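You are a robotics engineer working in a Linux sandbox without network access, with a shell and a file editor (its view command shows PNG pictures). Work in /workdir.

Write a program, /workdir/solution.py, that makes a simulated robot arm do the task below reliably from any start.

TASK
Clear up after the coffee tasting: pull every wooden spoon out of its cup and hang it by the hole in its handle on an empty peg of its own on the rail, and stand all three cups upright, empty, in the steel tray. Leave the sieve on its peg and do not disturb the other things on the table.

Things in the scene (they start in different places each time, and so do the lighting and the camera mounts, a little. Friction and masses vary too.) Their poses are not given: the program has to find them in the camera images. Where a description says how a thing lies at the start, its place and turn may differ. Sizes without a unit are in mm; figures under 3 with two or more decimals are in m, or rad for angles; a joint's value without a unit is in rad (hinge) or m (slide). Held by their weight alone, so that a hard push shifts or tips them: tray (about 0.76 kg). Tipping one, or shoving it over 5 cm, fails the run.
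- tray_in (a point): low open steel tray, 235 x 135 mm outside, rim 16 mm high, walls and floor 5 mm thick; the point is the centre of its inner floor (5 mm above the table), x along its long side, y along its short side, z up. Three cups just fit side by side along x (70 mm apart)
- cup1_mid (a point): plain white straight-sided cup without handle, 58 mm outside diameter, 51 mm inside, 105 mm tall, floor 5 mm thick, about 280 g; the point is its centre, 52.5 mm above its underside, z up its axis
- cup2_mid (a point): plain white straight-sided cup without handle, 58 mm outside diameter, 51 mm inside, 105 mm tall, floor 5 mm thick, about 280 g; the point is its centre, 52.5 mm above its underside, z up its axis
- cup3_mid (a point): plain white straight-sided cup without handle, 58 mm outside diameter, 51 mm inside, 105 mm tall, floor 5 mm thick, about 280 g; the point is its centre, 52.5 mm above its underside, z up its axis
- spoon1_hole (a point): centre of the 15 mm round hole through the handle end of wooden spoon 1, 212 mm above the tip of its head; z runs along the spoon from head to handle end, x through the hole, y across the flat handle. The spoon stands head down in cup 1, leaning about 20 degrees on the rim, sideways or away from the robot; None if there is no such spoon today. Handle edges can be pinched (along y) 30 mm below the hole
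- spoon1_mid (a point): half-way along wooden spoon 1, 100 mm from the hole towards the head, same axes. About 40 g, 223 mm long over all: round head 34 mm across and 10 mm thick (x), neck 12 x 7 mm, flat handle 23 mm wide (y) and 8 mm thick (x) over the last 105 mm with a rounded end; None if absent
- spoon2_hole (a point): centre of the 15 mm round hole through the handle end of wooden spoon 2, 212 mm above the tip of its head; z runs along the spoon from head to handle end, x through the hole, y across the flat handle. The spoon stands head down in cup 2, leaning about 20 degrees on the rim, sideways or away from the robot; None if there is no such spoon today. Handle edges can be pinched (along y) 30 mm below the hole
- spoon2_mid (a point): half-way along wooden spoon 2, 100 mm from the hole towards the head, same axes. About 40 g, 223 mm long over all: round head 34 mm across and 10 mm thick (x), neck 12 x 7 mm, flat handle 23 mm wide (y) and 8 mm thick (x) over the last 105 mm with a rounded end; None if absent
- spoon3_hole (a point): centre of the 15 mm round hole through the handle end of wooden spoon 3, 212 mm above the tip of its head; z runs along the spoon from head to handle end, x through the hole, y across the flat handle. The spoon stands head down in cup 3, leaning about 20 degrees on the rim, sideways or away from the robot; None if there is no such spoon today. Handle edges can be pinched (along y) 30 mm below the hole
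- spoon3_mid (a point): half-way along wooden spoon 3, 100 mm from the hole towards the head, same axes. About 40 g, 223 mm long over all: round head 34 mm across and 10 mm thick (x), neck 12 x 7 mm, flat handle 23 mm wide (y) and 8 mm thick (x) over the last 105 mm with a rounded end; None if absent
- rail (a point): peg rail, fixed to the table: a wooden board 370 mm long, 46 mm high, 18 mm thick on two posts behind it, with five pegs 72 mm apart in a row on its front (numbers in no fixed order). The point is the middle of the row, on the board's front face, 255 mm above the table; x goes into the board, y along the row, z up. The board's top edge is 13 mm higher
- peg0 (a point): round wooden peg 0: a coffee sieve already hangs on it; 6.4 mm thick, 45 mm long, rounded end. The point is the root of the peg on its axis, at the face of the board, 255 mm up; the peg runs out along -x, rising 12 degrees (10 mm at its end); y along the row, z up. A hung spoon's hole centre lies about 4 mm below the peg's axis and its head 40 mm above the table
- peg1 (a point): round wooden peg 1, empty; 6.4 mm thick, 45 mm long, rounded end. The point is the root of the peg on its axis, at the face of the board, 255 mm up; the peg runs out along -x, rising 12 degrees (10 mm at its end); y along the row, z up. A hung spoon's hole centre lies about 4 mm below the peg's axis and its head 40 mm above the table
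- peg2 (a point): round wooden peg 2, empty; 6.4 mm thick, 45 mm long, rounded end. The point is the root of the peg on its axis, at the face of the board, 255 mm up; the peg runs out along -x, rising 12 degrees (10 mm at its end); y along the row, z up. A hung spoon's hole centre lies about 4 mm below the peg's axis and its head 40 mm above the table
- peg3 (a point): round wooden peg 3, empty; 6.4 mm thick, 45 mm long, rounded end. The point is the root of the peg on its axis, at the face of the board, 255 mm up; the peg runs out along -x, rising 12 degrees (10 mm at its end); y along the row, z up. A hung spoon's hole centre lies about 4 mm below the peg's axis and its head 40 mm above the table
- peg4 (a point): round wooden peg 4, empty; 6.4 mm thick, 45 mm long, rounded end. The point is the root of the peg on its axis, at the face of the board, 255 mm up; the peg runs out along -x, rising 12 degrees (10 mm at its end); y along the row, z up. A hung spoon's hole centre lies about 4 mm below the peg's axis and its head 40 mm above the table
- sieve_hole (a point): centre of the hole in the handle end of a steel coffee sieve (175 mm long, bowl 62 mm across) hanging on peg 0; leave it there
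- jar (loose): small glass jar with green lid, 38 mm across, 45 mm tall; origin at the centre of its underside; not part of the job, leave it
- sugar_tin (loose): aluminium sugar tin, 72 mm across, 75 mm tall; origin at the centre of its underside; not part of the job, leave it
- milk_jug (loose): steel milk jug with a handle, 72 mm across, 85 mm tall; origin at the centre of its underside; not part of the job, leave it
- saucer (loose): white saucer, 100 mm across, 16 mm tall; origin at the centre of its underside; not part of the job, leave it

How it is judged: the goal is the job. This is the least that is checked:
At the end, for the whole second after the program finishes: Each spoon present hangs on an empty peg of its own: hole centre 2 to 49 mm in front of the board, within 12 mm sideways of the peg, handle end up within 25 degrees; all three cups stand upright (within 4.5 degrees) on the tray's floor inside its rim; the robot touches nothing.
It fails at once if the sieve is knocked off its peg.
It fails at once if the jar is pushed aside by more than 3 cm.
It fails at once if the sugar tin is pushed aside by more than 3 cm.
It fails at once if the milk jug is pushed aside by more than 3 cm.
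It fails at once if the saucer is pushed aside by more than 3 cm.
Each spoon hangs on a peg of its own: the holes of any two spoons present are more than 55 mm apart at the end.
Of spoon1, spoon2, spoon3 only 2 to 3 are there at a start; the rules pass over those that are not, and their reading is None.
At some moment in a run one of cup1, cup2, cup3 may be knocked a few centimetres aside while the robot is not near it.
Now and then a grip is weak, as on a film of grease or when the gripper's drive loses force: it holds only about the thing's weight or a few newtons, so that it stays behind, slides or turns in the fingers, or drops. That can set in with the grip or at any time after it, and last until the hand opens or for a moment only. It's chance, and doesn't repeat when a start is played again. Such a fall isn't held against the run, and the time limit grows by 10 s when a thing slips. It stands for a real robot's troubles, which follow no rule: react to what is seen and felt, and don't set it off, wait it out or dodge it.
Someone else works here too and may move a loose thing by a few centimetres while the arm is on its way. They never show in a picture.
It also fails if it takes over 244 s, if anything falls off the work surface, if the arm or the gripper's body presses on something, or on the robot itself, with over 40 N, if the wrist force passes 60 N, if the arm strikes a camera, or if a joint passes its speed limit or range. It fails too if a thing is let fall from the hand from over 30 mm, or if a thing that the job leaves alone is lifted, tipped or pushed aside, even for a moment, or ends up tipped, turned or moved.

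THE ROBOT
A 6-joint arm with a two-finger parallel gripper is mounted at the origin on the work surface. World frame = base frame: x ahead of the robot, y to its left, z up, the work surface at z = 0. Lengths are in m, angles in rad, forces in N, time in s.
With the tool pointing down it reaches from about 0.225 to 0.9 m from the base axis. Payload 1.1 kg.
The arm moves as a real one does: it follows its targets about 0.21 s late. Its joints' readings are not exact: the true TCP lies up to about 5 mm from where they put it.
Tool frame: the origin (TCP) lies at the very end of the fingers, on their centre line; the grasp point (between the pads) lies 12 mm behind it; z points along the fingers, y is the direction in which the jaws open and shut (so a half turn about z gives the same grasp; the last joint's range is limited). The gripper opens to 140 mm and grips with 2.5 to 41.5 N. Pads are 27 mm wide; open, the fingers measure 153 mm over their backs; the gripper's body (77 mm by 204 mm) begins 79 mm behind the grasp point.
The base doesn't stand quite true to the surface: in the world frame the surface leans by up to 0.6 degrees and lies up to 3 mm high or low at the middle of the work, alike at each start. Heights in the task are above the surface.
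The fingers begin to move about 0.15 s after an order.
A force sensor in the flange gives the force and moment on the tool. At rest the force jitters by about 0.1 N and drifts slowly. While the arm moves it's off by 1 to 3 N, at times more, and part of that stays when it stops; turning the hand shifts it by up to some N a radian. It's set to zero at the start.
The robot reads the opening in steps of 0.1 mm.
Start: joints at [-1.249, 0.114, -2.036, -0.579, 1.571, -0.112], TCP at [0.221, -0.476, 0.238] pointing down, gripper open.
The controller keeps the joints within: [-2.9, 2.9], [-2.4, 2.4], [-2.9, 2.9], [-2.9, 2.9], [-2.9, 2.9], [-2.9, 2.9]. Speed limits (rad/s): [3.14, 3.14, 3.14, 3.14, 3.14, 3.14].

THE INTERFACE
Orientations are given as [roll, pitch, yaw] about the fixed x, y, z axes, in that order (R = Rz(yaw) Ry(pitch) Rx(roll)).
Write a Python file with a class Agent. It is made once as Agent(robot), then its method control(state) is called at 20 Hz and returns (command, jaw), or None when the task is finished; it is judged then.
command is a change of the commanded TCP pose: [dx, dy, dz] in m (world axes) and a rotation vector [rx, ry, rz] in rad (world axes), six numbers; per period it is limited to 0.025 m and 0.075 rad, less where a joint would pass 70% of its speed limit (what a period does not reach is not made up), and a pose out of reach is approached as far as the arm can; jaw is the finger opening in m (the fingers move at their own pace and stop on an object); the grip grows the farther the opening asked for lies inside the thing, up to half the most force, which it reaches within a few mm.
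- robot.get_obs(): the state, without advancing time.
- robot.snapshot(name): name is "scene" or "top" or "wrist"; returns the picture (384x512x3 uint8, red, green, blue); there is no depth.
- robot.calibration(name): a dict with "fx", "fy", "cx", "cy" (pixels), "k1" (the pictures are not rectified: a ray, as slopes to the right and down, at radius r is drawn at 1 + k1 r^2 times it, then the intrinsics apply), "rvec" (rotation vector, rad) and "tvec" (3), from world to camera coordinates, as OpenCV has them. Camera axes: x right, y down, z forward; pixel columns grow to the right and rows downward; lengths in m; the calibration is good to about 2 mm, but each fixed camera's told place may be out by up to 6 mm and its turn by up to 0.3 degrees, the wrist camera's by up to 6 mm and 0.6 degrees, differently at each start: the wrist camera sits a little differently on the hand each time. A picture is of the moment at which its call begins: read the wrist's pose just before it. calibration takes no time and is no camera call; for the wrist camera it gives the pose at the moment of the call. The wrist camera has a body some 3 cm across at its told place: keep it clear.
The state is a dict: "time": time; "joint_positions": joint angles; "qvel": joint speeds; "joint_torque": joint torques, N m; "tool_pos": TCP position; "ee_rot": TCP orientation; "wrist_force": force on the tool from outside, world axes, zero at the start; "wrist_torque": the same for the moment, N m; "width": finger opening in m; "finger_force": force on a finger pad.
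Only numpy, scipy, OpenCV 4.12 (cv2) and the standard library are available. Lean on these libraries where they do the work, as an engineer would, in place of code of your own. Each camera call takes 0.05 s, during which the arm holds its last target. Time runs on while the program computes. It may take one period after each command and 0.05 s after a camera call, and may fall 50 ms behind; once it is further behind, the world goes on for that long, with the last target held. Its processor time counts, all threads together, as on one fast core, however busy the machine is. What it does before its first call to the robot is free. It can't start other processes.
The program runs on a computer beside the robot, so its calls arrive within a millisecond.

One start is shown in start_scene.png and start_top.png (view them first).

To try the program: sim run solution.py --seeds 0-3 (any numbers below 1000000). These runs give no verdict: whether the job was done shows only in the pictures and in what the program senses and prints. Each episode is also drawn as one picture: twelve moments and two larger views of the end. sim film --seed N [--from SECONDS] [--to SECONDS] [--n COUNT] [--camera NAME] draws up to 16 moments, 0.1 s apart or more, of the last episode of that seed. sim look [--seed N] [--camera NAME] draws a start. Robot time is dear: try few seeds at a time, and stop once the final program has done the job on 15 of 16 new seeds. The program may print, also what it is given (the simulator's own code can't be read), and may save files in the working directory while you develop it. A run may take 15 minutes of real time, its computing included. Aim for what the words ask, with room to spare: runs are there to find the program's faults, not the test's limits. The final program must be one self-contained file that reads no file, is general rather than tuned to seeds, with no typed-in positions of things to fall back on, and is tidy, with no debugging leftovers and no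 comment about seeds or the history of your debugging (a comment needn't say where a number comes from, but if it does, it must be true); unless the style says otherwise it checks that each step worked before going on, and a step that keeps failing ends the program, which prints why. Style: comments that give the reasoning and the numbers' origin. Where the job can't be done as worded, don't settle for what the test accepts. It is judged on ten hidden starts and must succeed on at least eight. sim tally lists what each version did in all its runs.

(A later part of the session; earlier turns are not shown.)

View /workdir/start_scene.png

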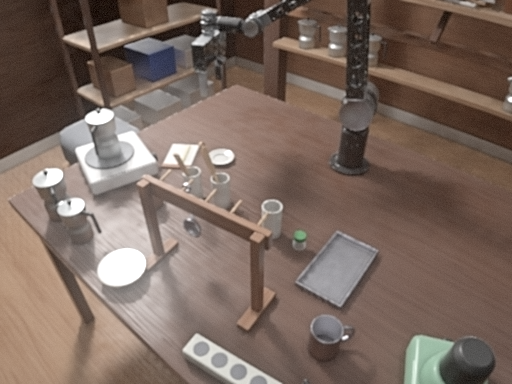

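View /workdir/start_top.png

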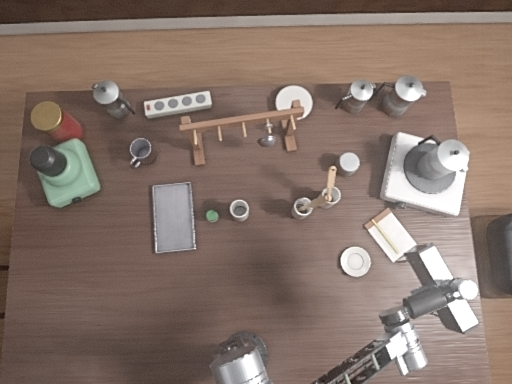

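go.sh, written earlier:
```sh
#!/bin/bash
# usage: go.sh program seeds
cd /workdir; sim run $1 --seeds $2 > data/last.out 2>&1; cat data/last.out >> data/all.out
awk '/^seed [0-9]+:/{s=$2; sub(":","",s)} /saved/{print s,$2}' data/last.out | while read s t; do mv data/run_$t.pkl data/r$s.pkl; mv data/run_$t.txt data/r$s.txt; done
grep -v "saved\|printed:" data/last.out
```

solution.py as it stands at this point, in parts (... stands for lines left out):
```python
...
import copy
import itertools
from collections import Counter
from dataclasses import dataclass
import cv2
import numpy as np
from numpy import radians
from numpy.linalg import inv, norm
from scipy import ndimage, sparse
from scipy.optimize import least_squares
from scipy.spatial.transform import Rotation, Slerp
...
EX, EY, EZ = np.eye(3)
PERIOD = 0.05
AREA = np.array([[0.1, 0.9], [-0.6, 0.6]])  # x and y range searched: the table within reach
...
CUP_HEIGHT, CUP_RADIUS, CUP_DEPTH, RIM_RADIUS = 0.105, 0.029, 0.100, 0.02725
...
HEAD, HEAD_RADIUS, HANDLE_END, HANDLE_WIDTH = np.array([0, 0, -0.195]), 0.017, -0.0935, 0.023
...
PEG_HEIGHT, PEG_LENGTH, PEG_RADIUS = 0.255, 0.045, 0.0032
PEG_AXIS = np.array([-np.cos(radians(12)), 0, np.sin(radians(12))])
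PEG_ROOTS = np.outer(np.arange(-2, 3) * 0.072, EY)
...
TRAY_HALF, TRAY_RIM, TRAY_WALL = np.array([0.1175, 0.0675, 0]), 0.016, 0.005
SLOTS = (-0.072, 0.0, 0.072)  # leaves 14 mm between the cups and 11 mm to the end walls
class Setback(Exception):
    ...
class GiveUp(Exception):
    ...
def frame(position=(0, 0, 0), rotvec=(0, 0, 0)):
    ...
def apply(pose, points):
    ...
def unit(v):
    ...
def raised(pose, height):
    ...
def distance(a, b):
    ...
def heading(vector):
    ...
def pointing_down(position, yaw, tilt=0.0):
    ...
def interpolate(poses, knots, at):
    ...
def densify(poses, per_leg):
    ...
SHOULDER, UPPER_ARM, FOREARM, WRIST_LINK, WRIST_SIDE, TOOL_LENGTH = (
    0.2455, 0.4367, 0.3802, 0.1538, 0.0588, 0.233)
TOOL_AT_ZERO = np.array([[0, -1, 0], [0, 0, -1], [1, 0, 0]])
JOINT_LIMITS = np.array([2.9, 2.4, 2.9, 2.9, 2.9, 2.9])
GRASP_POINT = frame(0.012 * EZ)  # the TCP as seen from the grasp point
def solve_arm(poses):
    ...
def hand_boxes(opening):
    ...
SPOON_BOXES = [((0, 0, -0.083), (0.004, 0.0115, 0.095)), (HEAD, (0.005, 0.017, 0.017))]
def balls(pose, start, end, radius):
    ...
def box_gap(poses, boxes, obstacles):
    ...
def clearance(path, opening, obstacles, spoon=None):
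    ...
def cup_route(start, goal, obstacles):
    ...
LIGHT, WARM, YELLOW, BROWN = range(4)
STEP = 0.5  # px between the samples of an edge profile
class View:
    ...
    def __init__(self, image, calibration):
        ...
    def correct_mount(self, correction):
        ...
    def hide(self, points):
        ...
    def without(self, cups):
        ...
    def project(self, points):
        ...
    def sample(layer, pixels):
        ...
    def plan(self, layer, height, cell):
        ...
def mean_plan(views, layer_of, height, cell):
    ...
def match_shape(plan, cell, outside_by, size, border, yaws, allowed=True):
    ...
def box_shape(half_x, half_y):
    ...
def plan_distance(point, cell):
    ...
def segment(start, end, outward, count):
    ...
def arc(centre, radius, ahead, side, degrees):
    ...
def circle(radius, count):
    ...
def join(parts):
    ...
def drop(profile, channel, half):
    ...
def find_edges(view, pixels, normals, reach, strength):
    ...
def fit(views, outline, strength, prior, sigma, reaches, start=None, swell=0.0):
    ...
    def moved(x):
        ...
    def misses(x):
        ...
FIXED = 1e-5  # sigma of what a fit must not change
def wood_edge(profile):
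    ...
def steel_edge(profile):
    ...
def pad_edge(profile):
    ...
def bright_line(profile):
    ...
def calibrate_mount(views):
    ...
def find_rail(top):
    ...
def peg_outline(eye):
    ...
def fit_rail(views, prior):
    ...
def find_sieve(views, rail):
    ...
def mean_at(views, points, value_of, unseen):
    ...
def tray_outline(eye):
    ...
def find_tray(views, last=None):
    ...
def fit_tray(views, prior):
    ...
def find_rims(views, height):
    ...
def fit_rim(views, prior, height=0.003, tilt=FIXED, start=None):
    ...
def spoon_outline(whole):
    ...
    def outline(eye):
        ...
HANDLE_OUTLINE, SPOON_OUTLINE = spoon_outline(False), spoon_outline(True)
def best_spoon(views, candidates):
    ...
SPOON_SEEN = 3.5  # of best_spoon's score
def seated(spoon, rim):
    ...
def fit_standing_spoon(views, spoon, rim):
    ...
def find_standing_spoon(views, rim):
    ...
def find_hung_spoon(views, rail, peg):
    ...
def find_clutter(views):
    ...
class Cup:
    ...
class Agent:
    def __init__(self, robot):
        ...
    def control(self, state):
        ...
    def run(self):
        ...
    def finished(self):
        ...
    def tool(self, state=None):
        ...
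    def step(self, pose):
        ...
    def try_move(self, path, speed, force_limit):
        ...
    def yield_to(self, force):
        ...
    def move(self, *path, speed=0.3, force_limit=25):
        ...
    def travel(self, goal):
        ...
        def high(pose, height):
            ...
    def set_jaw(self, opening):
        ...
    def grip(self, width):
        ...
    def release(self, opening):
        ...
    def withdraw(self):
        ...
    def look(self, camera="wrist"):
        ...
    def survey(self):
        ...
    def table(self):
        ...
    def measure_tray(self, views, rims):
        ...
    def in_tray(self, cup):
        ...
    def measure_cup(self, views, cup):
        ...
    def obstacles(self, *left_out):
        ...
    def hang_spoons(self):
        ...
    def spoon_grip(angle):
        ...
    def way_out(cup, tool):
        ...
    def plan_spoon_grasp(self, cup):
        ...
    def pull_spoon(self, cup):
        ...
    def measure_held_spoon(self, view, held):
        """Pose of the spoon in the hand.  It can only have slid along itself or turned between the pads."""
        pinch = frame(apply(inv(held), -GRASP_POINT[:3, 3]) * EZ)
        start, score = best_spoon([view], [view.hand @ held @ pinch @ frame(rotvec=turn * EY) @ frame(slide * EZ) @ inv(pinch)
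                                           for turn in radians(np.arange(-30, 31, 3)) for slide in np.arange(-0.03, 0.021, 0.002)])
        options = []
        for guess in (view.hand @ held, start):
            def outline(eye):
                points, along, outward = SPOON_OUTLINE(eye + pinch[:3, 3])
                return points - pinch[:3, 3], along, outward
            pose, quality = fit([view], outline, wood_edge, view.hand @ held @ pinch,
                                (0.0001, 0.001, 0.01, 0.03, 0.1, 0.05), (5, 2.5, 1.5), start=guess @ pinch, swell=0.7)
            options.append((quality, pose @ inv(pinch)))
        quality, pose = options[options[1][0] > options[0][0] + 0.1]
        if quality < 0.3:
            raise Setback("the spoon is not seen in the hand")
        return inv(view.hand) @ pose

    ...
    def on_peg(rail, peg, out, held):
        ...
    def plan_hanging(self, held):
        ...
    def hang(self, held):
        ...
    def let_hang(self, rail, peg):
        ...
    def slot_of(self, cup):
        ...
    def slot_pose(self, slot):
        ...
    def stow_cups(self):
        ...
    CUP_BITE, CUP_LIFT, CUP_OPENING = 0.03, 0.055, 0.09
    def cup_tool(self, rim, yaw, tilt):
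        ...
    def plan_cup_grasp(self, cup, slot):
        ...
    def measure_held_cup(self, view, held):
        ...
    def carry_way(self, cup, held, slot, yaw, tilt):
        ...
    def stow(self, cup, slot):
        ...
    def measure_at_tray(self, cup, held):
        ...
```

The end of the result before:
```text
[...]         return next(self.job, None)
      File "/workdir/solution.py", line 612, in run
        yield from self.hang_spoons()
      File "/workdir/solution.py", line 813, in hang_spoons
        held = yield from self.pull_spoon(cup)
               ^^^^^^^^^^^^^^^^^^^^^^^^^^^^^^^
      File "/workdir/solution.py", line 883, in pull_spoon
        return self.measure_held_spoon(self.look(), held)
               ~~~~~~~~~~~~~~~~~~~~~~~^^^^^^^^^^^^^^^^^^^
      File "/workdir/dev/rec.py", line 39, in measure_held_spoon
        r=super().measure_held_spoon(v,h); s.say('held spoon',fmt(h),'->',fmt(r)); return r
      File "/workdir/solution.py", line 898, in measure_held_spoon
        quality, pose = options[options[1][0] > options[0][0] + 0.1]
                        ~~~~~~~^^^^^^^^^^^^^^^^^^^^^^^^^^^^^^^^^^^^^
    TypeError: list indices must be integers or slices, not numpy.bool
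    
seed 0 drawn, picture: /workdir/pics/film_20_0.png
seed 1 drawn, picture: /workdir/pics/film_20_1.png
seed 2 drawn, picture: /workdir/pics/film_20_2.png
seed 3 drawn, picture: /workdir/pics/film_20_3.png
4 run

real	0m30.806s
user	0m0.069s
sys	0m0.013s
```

```bash
cd /workdir; sed -i 's/options\[options\[1\]\[0\] > options\[0\]\[0\] + 0.1\]/options[1] if options[1][0] > options[0][0] + 0.1 else options[0]/' solution.py; time dev/go.sh dev/recp.py 3; cat data/r3.txt
```

```text
seed 3: ran (119.72 s, 5.62 s of it while the program computed)
  peaks (forces smoothed over 0.04 s; joint_speed as a share of its limit): {'wrist_N': 6.13, 'joint_speed': 0.53}; upsets: ['cup3 knocked at 29.9 s', 'tray was moved 25 mm at 71.1 s']
    5.8 #5 survey: sieve 0 hung [] cups [([412, -276, 102], -71), ([501, -154, 102], -50), ([453, 14, 104], None)] clutter 793 in tray []
    12 s: the thing slipped out of the fingers
    18.5 #14 survey: sieve 0 hung [] cups [([412, -276, 102], -72), ([453, 14, 104], None), ([501, -154, 102], -52)] clutter 787 in tray []
    35.9 #22 PROBE peg 1 up 2.5 down 6.4 -> hole high by 1.9
    43 s: the thing slipped out of the fingers
    50.1 #32 survey: sieve 0 hung [1] cups [([389, -209, 103], None), ([453, 14, 104], None), ([501, -154, 102], -54)] clutter 774 in tray []
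    66.7 #40 PROBE peg 2 up 1.9 down 7.0 -> hole high by 2.6
    118.1 #62 survey: sieve 0 hung [1, 2] cups [([451, 326, 108], None), ([522, 332, 107], None), ([376, 323, 104], None)] clutter 791 in tray [[3.0, 2.0, 109.0], [75.0, 3.0, 109.0], [-72.0, 3.0, 105.0]]
    Done after 118 s: 2 spoons hang, 3 cups stand in the tray.
seed 3 drawn, picture: /workdir/pics/film_21_3.png
1 run
2.2 #1 move v 0.4 lim 25 maxF 2.9 stop None err [-0.7 -2.1  1. ] ff 0.0 w 139.7
3.4 #2 move v 0.4 lim 25 maxF 2.2 stop None err [-0.6 -1.9  0.7] ff 0.0 w 139.7
4.6 #3 move v 0.4 lim 25 maxF 2.2 stop None err [ 0.1 -2.3  0.7] ff 0.0 w 139.7
5.8 #4 move v 0.4 lim 25 maxF 2.5 stop None err [ 0.8 -2.1  0.9] ff 0.0 w 139.7
5.8 #5 fit_rail [646.4  -5.6 252.5] [-0.2 -0.   1.5] q 0.94
5.8 #5 fit_rim [ 411.8 -276.4  102.2] [ 0. -0.  0.] q 0.91
5.8 #5 fit_rim [ 501.  -154.2  102.1] [-0.  0.  0.] q 0.87
5.8 #5 fit_rim [452.8  14.1 103.8] [-0.  0.  0.] q 0.99
5.8 #5 fit_rim [793.8 265.9 105.1] [ 0.  0. -0.] q 0.27
5.8 #5 best_spoon [ 427.6 -335.5  200.5] [  0.  22. -75.] q 8.48
5.8 #5 fit_standing_spoon [ 429.5 -333.8  200. ] [  0.7  22.5 -70.1] q 0.79
5.8 #5 best_spoon [ 542.  -199.7  200.4] [ -0.  22. -48.] q 9.43
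5.8 #5 fit_standing_spoon [ 541.5 -200.2  200.3] [  1.9  21.9 -45. ] q 0.80
5.8 #5 best_spoon [463.7  65.5 205.1] [-0. 17. 78.] q 1.77
5.8 #5 fit_tray [460.1 301.2   0. ] [0.  0.  2.8] q 1.00
5.8 #5 best_spoon [632.6 -78.  252.1] [-0.2 -0.   1.5] q 2.33
5.8 #5 best_spoon [613.1  -6.4 255.6] [-0.2 -0.   1.5] q 2.79
5.8 #5 best_spoon [605.4  65.4 256.6] [-0.2 -0.   1.5] q 2.05
5.8 #5 best_spoon [618.2 137.7 253.3] [-0.2 -0.   1.5] q 2.42
5.8 #5 survey: sieve 0 hung [] cups [([412, -276, 102], -71), ([501, -154, 102], -50), ([453, 14, 104], None)] clutter 793 in tray []
8.1 #5 move v 0.4 lim 25 maxF 2.8 stop None err [0.1 1.2 1.4] ff 0.0 w 55.0
9.1 #6 move v 0.2 lim 25 maxF 1.6 stop None err [-0.5 -1.6  1.6] ff 0.0 w 55.0
9.1 #7 fit_rim [ 501.2 -155.3  101. ] [ 0.  0. -0.] q 0.84
9.1 #7 best_spoon [ 539.7 -202.9  199.3] [ -0.  22. -51.] q 8.32
9.1 #7 fit_standing_spoon [ 540.6 -202.   199. ] [ -0.7  22.2 -53.2] q 0.87
9.1 #7 fit_rim [ 501.2 -155.2  100.9] [-0.  0.  0.] q 0.89
9.1 #7 fit_standing_spoon [ 540.4 -201.5  199.3] [  0.3  21.9 -50.8] q 0.92
10.4 #7 move v 0.1 lim 10 maxF 1.3 stop None err [-0.  -0.5  1.6] ff 0.0 w 55.0
10.4 #8 fit_standing_spoon [ 540.9 -202.2  198.6] [ -0.1  22.2 -49.1] q 0.85
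13.5 #8 move v 0.08 lim 25 maxF 1.4 stop None err [ 0.5 -1.   0.1] ff 0.0 w 41.8
14.9 #8 move v 0.4 lim 25 maxF 3.3 stop None err [ 0.6  0.1 -0.2] ff 0.0 w 139.7
16.1 #9 move v 0.4 lim 25 maxF 2.4 stop None err [-0.6 -2.1  0.8] ff 0.0 w 139.7
17.3 #10 move v 0.4 lim 25 maxF 2.6 stop None err [ 0.1 -2.3  0.8] ff 0.0 w 139.7
18.5 #11 move v 0.4 lim 25 maxF 2.2 stop None err [ 0.8 -2.1  0.9] ff 0.0 w 139.7
18.5 #14 fit_rim [ 411.8 -276.3  102.3] [ 0. -0.  0.] q 0.91
18.5 #14 fit_rim [452.8  14.1 103.8] [-0. -0.  0.] q 0.99
18.5 #14 fit_rim [ 501.3 -154.   102. ] [-0.  0.  0.] q 0.86
18.5 #14 fit_rim [793.6 266.  105.1] [0. 0. 0.] q 0.27
18.5 #14 best_spoon [ 427.7 -335.5  200.5] [  0.  22. -75.] q 8.66
18.5 #14 fit_standing_spoon [ 429.3 -334.1  200.4] [ -0.3  22.1 -73.3] q 0.82
18.5 #14 best_spoon [463.7  65.5 205.1] [-0. 17. 78.] q 1.47
18.5 #14 best_spoon [ 539.8 -201.6  200.3] [ -0.  22. -51.] q 9.57
18.5 #14 fit_standing_spoon [ 539.4 -201.1  200.5] [  1.7  21.8 -47.9] q 0.84
18.5 #14 fit_tray [460.2 301.2   0.6] [ 0.  -0.   3.2] q 0.99
18.5 #14 best_spoon [632.6 -78.  252.1] [-0.2 -0.   1.5] q 2.53
18.5 #14 best_spoon [613.1  -6.4 255.6] [-0.2 -0.   1.5] q 2.74
18.5 #14 best_spoon [605.4  65.4 256.6] [-0.2 -0.   1.5] q 2.03
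18.5 #14 best_spoon [615.3 137.7 253.9] [-0.2 -0.   1.5] q 2.54
18.5 #14 survey: sieve 0 hung [] cups [([412, -276, 102], -72), ([453, 14, 104], None), ([501, -154, 102], -52)] clutter 787 in tray []
21.1 #14 move v 0.4 lim 25 maxF 3.2 stop None err [0.  1.2 1.4] ff 0.0 w 55.0
22.2 #15 move v 0.2 lim 25 maxF 1.9 stop None err [ 1.  -0.7  1.5] ff 0.0 w 55.0
22.2 #16 fit_rim [ 410.9 -276.6  101.1] [0. 0. 0.] q 0.86
22.2 #16 best_spoon [ 426.8 -335.7  199.4] [ -0.  22. -75.] q 8.31
22.2 #16 fit_standing_spoon [ 428.5 -334.6  199.4] [ -0.3  22.  -73.3] q 0.90
22.2 #16 fit_rim [ 410.8 -276.8  101. ] [ 0. -0.  0.] q 0.88
22.2 #16 fit_standing_spoon [ 428.7 -334.9  199.1] [  0.2  22.1 -72. ] q 0.93
23.6 #16 move v 0.1 lim 10 maxF 1.6 stop None err [-0.  -0.2  1.4] ff 0.0 w 55.0
23.6 #17 fit_standing_spoon [ 428.2 -335.1  199.3] [ -1.2  22.1 -76.6] q 0.87
25.9 #17 move v 0.1 lim 12 maxF 2.0 stop None err [ 0.1 -0.8 -0.2] ff 20.7 w 22.9
25.9 #18 best_spoon [ 432.7 -345.1  344. ] [ -1.2  10.1 -76.4] q 7.02
25.9 #18 held spoon [ 23.7   0.2 -28.2] [174.3 -54.9   7.4] -> [ 23.7   0.2 -28.2] [174.3 -54.9   7.4]
28.1 #18 move v 0.25 lim 25 maxF 3.8 stop None err [ 0.5 -1.   2.6] ff 20.7 w 22.9
28.1 #19 best_spoon [572.9 -80.5 265.4] [-0.2  8.8  1.4] q 9.08
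28.1 #19 held spoon [ 23.7   0.2 -28.2] [174.3 -54.9   7.4] -> [ 23.1   0.6 -27.3] [176.9 -55.8   3.5]
28.1 #19 fit_rail [647.9  -5.6 251.4] [0.1 0.  1.5] q 0.96
28.9 #19 move v 0.05 lim 10 maxF 1.2 stop None err [-0.5 -0.6  0.7] ff 20.7 w 22.9
28.9 #20 best_spoon [594.5 -78.5 281.8] [ 0.1 12.2  1.7] q 7.66
28.9 #20 held spoon [ 23.1   0.6 -27.3] [176.9 -55.8   3.5] -> [ 23.1   0.6 -27.3] [176.9 -55.8   3.5]
28.9 #20 fit_rail [648.3  -5.7 251.4] [0.1 0.  1.5] q 0.90
29.3 #20 move v 0.05 lim 10 maxF 0.6 stop None err [ 0.1 -0.7  0.4] ff 20.7 w 22.9
29.3 #21 best_spoon [598.1 -79.2 280.6] [ 0.1 15.   1.4] q 7.41
29.3 #21 held spoon [ 23.1   0.6 -27.3] [176.9 -55.8   3.5] -> [ 23.1   0.6 -27.3] [176.9 -55.8   3.5]
29.3 #21 fit_rail [648.2  -5.8 251.4] [0.1 0.1 1.5] q 0.93
31.3 #21 move v 0.025 lim 6 maxF 1.5 stop None err [-0.1 -0.7  0.8] ff 20.7 w 22.9
31.3 #22 best_spoon [637.  -78.1 270.8] [ 0.1 18.1  1.5] q 5.12
31.3 #22 held spoon [ 23.1   0.6 -27.3] [176.9 -55.8   3.5] -> [ 23.1   0.6 -27.3] [176.9 -55.8   3.5]
32.7 #22 move v 0.005 lim 4.5 maxF 6.2 stop [ 0.1  0.3 -5.3] err [ 0. -0.  1.] ff 20.7 w 22.9
33.2 #22 move v 0.02 lim 25 maxF 5.2 stop None err [ 0.8 -0.8  2.1] ff 20.7 w 22.9
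35.3 #22 move v 0.005 lim 4.5 maxF 6.0 stop [ 0.3 -0.3  5.6] err [-0.   0.1 -0.8] ff 20.7 w 22.9
35.9 #22 move v 0.02 lim 25 maxF 2.1 stop None err [ 0.2 -1.2  0.5] ff 20.7 w 22.9
35.9 #22 PROBE peg 1 up 2.5 down 6.4 -> hole high by 1.9
36.5 #22 move v 0.015 lim 4 maxF 0.7 stop None err [ 0.3 -0.9  0.9] ff 20.7 w 22.9
38.0 #22 move v 0.12 lim 25 maxF 1.8 stop None err [ 1.4 -0.7  0.2] ff 0.0 w 44.9
38.0 #23 best_spoon [637.3 -78.1 250. ] [0.1 0.1 1.5] q 8.91
39.5 #23 move v 0.4 lim 25 maxF 2.4 stop None err [ 0.4 -0.1 -0. ] ff 0.0 w 55.0
40.5 #24 move v 0.2 lim 25 maxF 2.1 stop None err [-0.6 -1.6  1.6] ff 0.0 w 55.0
40.5 #25 fit_rim [ 501.5 -155.2  100.8] [ 0.  0. -0.] q 0.86
40.5 #25 best_spoon [ 537.4 -204.7  199.1] [ -0.  22. -54.] q 8.11
40.5 #25 fit_standing_spoon [ 538.5 -202.7  199.4] [ -2.1  21.7 -57.8] q 0.87
40.5 #25 fit_rim [ 501.5 -155.1  100.6] [-0.  0. -0.] q 0.89
40.5 #25 fit_standing_spoon [ 538.4 -202.2  199.5] [ -1.7  21.4 -56.5] q 0.92
42.0 #25 move v 0.1 lim 10 maxF 1.7 stop None err [ 0.  -0.4  1.6] ff 0.0 w 55.0
42.0 #26 fit_standing_spoon [ 539.5 -203.2  197.9] [ -0.8  22.7 -54.1] q 0.84
45.0 #26 move v 0.08 lim 25 maxF 1.1 stop None err [ 0.1 -0.9 -0.4] ff 0.0 w 40.9
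46.5 #26 move v 0.4 lim 25 maxF 2.8 stop None err [0.7 0.  0.1] ff 0.0 w 139.7
47.7 #27 move v 0.4 lim 25 maxF 2.6 stop None err [-0.6 -2.1  0.8] ff 0.0 w 139.7
48.9 #28 move v 0.4 lim 25 maxF 2.2 stop None err [ 0.1 -2.3  0.8] ff 0.0 w 139.7
50.1 #29 move v 0.4 lim 25 maxF 2.1 stop None err [ 0.8 -2.1  0.9] ff 0.0 w 139.7
50.1 #32 fit_rim [ 389.3 -208.6  102.8] [ 0. -0. -0.] q 1.00
50.1 #32 fit_rim [452.8  14.1 103.8] [-0. -0.  0.] q 0.99
50.1 #32 fit_rim [ 501.3 -154.1  102. ] [-0.  0. -0.] q 0.85
50.1 #32 fit_rim [793.7 265.9 105.1] [0. 0. 0.] q 0.27
50.1 #32 best_spoon [ 428.3 -173.5  204.1] [-0. 17. 42.] q 1.34
50.1 #32 best_spoon [463.7  65.5 205.1] [-0. 17. 78.] q 1.54
50.1 #32 best_spoon [ 539.8 -201.7  200.3] [ -0.  22. -51.] q 9.57
50.1 #32 fit_standing_spoon [ 538.3 -201.9  200.5] [  1.7  21.7 -49.8] q 0.86
50.1 #32 fit_tray [460.2 301.2   0.7] [ 0.  -0.   3.2] q 0.99
50.1 #32 best_spoon [623.8 -78.2 253.9] [-0.2 -0.   1.5] q 7.89
50.1 #32 best_spoon [613.1  -6.4 255.6] [-0.2 -0.   1.5] q 2.74
50.1 #32 best_spoon [608.3  65.5 256. ] [-0.2 -0.   1.5] q 1.93
50.1 #32 best_spoon [615.3 137.7 253.9] [-0.2 -0.   1.5] q 2.42
50.1 #32 survey: sieve 0 hung [1] cups [([389, -209, 103], None), ([453, 14, 104], None), ([501, -154, 102], -54)] clutter 774 in tray []
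52.4 #32 move v 0.4 lim 25 maxF 3.0 stop None err [0.1 0.6 1.5] ff 0.0 w 55.0
53.4 #33 move v 0.2 lim 25 maxF 2.0 stop None err [-0.6 -1.6  1.7] ff 0.0 w 55.0
53.4 #34 fit_rim [ 501.6 -155.7  100.3] [ 0.  0. -0.] q 0.88
53.4 #34 best_spoon [ 537.6 -205.2  198.6] [ -0.  22. -54.] q 8.39
53.4 #34 fit_standing_spoon [ 537.9 -203.6  199. ] [ -1.1  21.6 -55. ] q 0.92
53.4 #34 fit_rim [ 501.6 -155.5   99.9] [ 0.  0. -0.] q 0.92
53.4 #34 fit_standing_spoon [ 537.7 -203.2  199.2] [ -0.9  21.1 -54.2] q 0.90
54.7 #34 move v 0.1 lim 10 maxF 1.5 stop None err [-0.3 -0.2  1.6] ff 0.0 w 55.0
54.7 #35 fit_standing_spoon [ 538.7 -204.6  197.4] [ -0.6  22.7 -55. ] q 0.90
57.0 #35 move v 0.1 lim 12 maxF 1.8 stop None err [ 0.1 -0.8 -0.2] ff 20.7 w 22.9
57.0 #36 best_spoon [ 542.5 -207.6  342.6] [ -0.6   4.7 -54.8] q 7.12
57.0 #36 held spoon [ 25.7   0.3 -22.3] [179.3 -63.7   1.4] -> [ 25.7   0.3 -22.3] [179.3 -63.7   1.4]
58.9 #36 move v 0.25 lim 25 maxF 3.1 stop None err [ 0.5 -1.1  2.5] ff 20.7 w 22.9
58.9 #37 best_spoon [577.8  -8.4 282.1] [-0.2 14.7  1.4] q 7.56
58.9 #37 held spoon [ 25.7   0.3 -22.3] [179.3 -63.7   1.4] -> [ 25.7   0.3 -22.3] [179.3 -63.7   1.4]
58.9 #37 fit_rail [648.7  -5.9 251.6] [-0.   0.   1.4] q 0.85
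59.8 #37 move v 0.05 lim 10 maxF 1.0 stop None err [-0.4 -0.7  0.9] ff 20.7 w 22.9
59.8 #38 best_spoon [593.7  -6.8 273.9] [ 0.  15.1  1.4] q 7.29
59.8 #38 held spoon [ 25.7   0.3 -22.3] [179.3 -63.7   1.4] -> [ 25.7   0.3 -22.3] [179.3 -63.7   1.4]
59.8 #38 fit_rail [649.2  -6.  251.4] [0.  0.  1.4] q 0.86
60.2 #38 move v 0.05 lim 10 maxF 0.6 stop None err [ 0.  -0.5 -0.1] ff 20.7 w 22.9
60.2 #39 best_spoon [593.5  -7.2 274.8] [ 0.1 12.1  1.4] q 7.29
60.2 #39 held spoon [ 25.7   0.3 -22.3] [179.3 -63.7   1.4] -> [ 25.7   0.3 -22.3] [179.3 -63.7   1.4]
60.2 #39 fit_rail [649.1  -6.  251.5] [0.  0.  1.4] q 0.82
62.2 #39 move v 0.025 lim 6 maxF 1.1 stop None err [-0.1 -0.7  0.8] ff 20.7 w 22.9
62.2 #40 best_spoon [626.2  -6.8 253.2] [0.  9.  1.4] q 5.30
62.2 #40 held spoon [ 25.7   0.3 -22.3] [179.3 -63.7   1.4] -> [ 25.2   0.8 -22.1] [178.  -63.6   2.4]
63.4 #40 move v 0.005 lim 4.5 maxF 5.4 stop [-0.4  0.9 -4.8] err [-0.1 -0.1  1. ] ff 20.7 w 22.9
63.9 #40 move v 0.02 lim 25 maxF 3.7 stop None err [ 0.6 -0.6  2. ] ff 20.7 w 22.9
66.1 #40 move v 0.005 lim 4.5 maxF 5.2 stop [ 0.4 -0.   4.5] err [ 0.1 -0.6 -0.8] ff 20.7 w 22.9
66.7 #40 move v 0.02 lim 25 maxF 1.5 stop None err [ 0.3 -1.5  0.6] ff 20.7 w 22.9
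66.7 #40 PROBE peg 2 up 1.9 down 7.0 -> hole high by 2.6
67.3 #40 move v 0.015 lim 4 maxF 0.8 stop None err [ 0.  -0.7  0.7] ff 20.7 w 22.9
68.9 #40 move v 0.12 lim 25 maxF 1.4 stop None err [ 1.1 -0.8  0.4] ff 0.0 w 45.1
68.9 #41 best_spoon [630.5  -6.5 251.4] [0.  0.  1.4] q 9.31
70.3 #41 move v 0.4 lim 25 maxF 2.5 stop None err [ 0.1 -1.1  0.6] ff 0.0 w 90.0
70.3 #42 fit_rim [454.   13.6 104.3] [ 0.  0. -0.] q 0.87
70.3 #42 best_spoon [457.2  74.7 202.6] [ 0. 22. 87.] q 1.59
71.7 #42 move v 0.08 lim 9 maxF 1.7 stop None err [ 0.4 -0.4  1.4] ff 0.0 w 90.0
73.2 #42 move v 0.1 lim 25 maxF 6.3 stop None err [-0.3 -0.7 -0.4] ff 20.7 w 58.0
73.2 #43 fit_rim [453.4  13.5 158. ] [ 0.   0.1 -0. ] q 0.52
73.2 #43 fit_rim [454.   11.8 155.4] [-0.1 -0.5 -0. ] q 0.65
73.2 #43 fit_rim [452.9  13.1 148.1] [-0.   0.3 -0. ] q 0.43
75.2 #43 move v 0.18 lim 25 maxF 2.1 stop None err [ 0.5 -2.2  0.7] ff 20.7 w 58.0
75.2 #44 fit_rim [522.9 170.3 158.2] [-0.1 -0.6  1. ] q 0.73
75.2 #44 fit_rim [522.3 169.9 151.5] [-0.3 -1.   1. ] q 0.43
75.2 #44 fit_rim [522.3 169.8 151.2] [-0.2 -0.9  1. ] q 0.43
75.2 #44 fit_tray [449.7 322.9   0.7] [-0.  -0.   2.6] q 0.91
77.4 #44 move v 0.12 lim 12 maxF 1.5 stop None err [ 0.2 -2.2  0.7] ff 20.7 w 58.0
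77.4 #45 fit_rim [521.7 324.  158.2] [-0.1 -0.6  1.7] q 0.59
77.4 #45 fit_rim [518.8 324.1 151.9] [-0.1 -0.9  1.7] q 0.73
77.4 #45 fit_rim [520.6 323.  149.1] [-0.1 -0.9  1.7] q 0.27
77.4 #45 fit_tray [451.8 323.5   0.7] [-0.   0.   3.1] q 0.88
78.6 #45 move v 0.06 lim 9 maxF 1.2 stop None err [ 0.2 -0.7  1.5] ff 20.7 w 58.0
80.1 #45 move v 0.012 lim 5 maxF 1.0 stop None err [ 0.2 -0.8  0.9] ff 20.7 w 58.0
81.7 #45 move v 0.15 lim 25 maxF 1.5 stop None err [ 0.  -0.8 -0.5] ff 0.0 w 90.0
81.7 #46 fit_rim [523.7 330.9 106.1] [ 0. -0. -0.] q 0.84
83.8 #46 move v 0.4 lim 25 maxF 2.6 stop None err [0.3 0.7 1. ] ff 0.0 w 90.0
83.8 #47 fit_rim [ 500.5 -155.1   99.6] [ 0. -0. -0.] q 0.98
83.8 #47 best_spoon [ 455.  -196.   197.9] [   0.   22. -138.] q 1.34
85.2 #47 move v 0.08 lim 9 maxF 1.5 stop None err [ 0.3 -0.8  1.6] ff 0.0 w 90.0
86.7 #47 move v 0.1 lim 25 maxF 5.7 stop None err [ 0.  -0.7 -0.3] ff 20.7 w 56.6
86.7 #48 fit_rim [ 500.2 -155.   153.3] [ 0.   0.1 -0. ] q 0.46
86.7 #48 fit_rim [ 499.6 -156.9  150.2] [-0.4  0.2 -0. ] q 0.60
86.7 #48 fit_rim [ 500.6 -155.1  151.3] [ 0. -0. -0.] q 0.44
90.0 #48 move v 0.18 lim 25 maxF 2.6 stop None err [ 1.  -1.7  0.8] ff 20.7 w 56.6
90.0 #49 fit_rim [498.4 198.3 158.3] [-0.4  0.1  1.1] q 0.51
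90.0 #49 fit_rim [498.4 198.4 156.5] [-0.5  0.   1.1] q 0.66
90.0 #49 fit_rim [498.9 197.8 159.9] [-1.2 -0.5  1.1] q 0.63
90.0 #49 fit_tray [448.3 322.8   0.7] [-0.  0.  3.] q 0.91
92.8 #49 move v 0.12 lim 12 maxF 1.7 stop None err [-0.4 -1.6  0.7] ff 20.7 w 56.6
92.8 #50 fit_rim [447.9 321.1 158.2] [-0.5  0.   1.6] q 0.69
92.8 #50 fit_rim [447.9 321.2 158.3] [-0.3 -0.1  1.6] q 0.70
92.8 #50 fit_rim [447.9 321.2 158.2] [-0.3 -0.1  1.6] q 0.69
92.8 #50 fit_tray [450.4 323.6   0.7] [ 0.  -0.   3.1] q 0.89
94.1 #50 move v 0.06 lim 9 maxF 1.2 stop None err [ 0.3 -0.7  1.4] ff 20.7 w 56.6
95.6 #50 move v 0.012 lim 5 maxF 1.1 stop None err [ 0.2 -0.7  0.9] ff 20.7 w 56.6
97.2 #50 move v 0.15 lim 25 maxF 2.7 stop None err [ 0.  -0.9 -0.6] ff 0.0 w 90.0
97.2 #51 fit_rim [452.  325.8 106.3] [ 0. -0.  0.] q 0.91
99.4 #51 move v 0.4 lim 25 maxF 2.8 stop None err [0.4 0.8 0.9] ff 0.0 w 90.0
99.4 #52 fit_rim [ 389.7 -208.8  103.3] [ 0. -0. -0.] q 0.79
99.4 #52 best_spoon [ 441.9 -203.3  204.7] [ 0. 17.  6.] q 0.80
100.8 #52 move v 0.08 lim 9 maxF 1.4 stop None err [ 0.4 -0.9  1.4] ff 0.0 w 90.0
102.3 #52 move v 0.1 lim 25 maxF 5.8 stop None err [-0.2 -0.5 -0.4] ff 20.7 w 58.5
102.3 #53 fit_rim [ 389.2 -208.5  157. ] [ 0.1  0.1 -0. ] q 0.46
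102.3 #53 fit_rim [ 388.9 -208.8  151.3] [ 0.1  0.1 -0. ] q 0.48
102.3 #53 fit_rim [ 389.  -209.   150.2] [-0.   0.5 -0. ] q 0.45
106.3 #53 move v 0.18 lim 25 maxF 2.2 stop None err [ 1.6 -1.3  0.9] ff 20.7 w 58.5
106.3 #54 fit_rim [470.3 219.9 158.4] [0.  0.1 1.1] q 0.40
106.3 #54 fit_rim [471.3 218.2 162.3] [-0.2 -0.5  1.1] q 0.68
106.3 #54 fit_rim [470.7 217.6 157.3] [-0.   0.   1.1] q 0.44
106.3 #54 fit_tray [448.5 323.2   0.7] [ 0. -0.  3.] q 0.75
109.0 #54 move v 0.12 lim 12 maxF 1.9 stop None err [-0.4 -1.7  0.7] ff 20.7 w 58.5
109.0 #55 fit_rim [376.2 317.7 158.2] [-0.3 -0.4  1.6] q 0.53
109.0 #55 fit_rim [373.6 317.9 152.5] [-0.2 -0.7  1.6] q 0.67
109.0 #55 fit_rim [373.9 317.5 155.8] [-0.9 -0.4  1.6] q 0.64
109.0 #55 fit_tray [447.2 323.8   0.7] [0.  0.  3.1] q 1.00
110.2 #55 move v 0.06 lim 9 maxF 1.5 stop None err [ 0.3 -0.7  1.4] ff 20.7 w 58.5
111.7 #55 move v 0.012 lim 5 maxF 1.1 stop None err [ 0.2 -0.7  0.9] ff 20.7 w 58.5
113.2 #55 move v 0.15 lim 25 maxF 1.4 stop None err [-0.1 -0.9 -0.6] ff 0.0 w 90.0
113.2 #56 fit_rim [376.5 322.5 106.9] [-0. -0. -0.] q 0.90
114.5 #56 move v 0.4 lim 25 maxF 2.4 stop None err [-0.2 -0.1 -1.5] ff 0.0 w 139.7
115.7 #57 move v 0.4 lim 25 maxF 1.9 stop None err [-0.5  0.7  0.7] ff 0.0 w 139.7
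116.9 #58 move v 0.4 lim 25 maxF 2.9 stop None err [0.4 0.9 0.9] ff 0.0 w 139.7
118.1 #59 move v 0.4 lim 25 maxF 2.0 stop None err [1.  0.7 0.8] ff 0.0 w 139.7
118.1 #62 fit_rim [450.8 326.5 107.7] [-0.  0. -0.] q 1.00
118.1 #62 fit_rim [522.4 331.6 107.5] [-0.  0.  0.] q 1.00
118.1 #62 fit_rim [375.8 323.3 103.9] [-0. -0. -0.] q 1.00
118.1 #62 fit_rim [794.8 266.1 105.9] [0. 0. 0.] q 0.26
118.1 #62 best_spoon [472.7 269.3 206. ] [ -0.  22. -69.] q 1.88
118.1 #62 best_spoon [481.6 298.6 208.8] [   0.   17. -141.] q 1.45
118.1 #62 best_spoon [408.8 282.5 205.2] [  0.  17. -51.] q 1.16
118.1 #62 fit_tray [447.9 324.3  -1.1] [0. 0. 3.] q 0.99
118.1 #62 best_spoon [623.8 -78.2 253.9] [-0.2 -0.   1.5] q 7.50
118.1 #62 best_spoon [636.6  -5.8 250.6] [-0.2 -0.   1.5] q 7.61
118.1 #62 best_spoon [605.4  65.4 256.6] [-0.2 -0.   1.5] q 2.09
118.1 #62 best_spoon [615.3 137.7 253.9] [-0.2 -0.   1.5] q 2.39
118.1 #62 survey: sieve 0 hung [1, 2] cups [([451, 326, 108], None), ([522, 332, 107], None), ([376, 323, 104], None)] clutter 791 in tray [[3.0, 2.0, 109.0], [75.0, 3.0, 109.0], [-72.0, 3.0, 105.0]]

real	3m51.730s
user	0m0.065s
sys	0m0.017s
```

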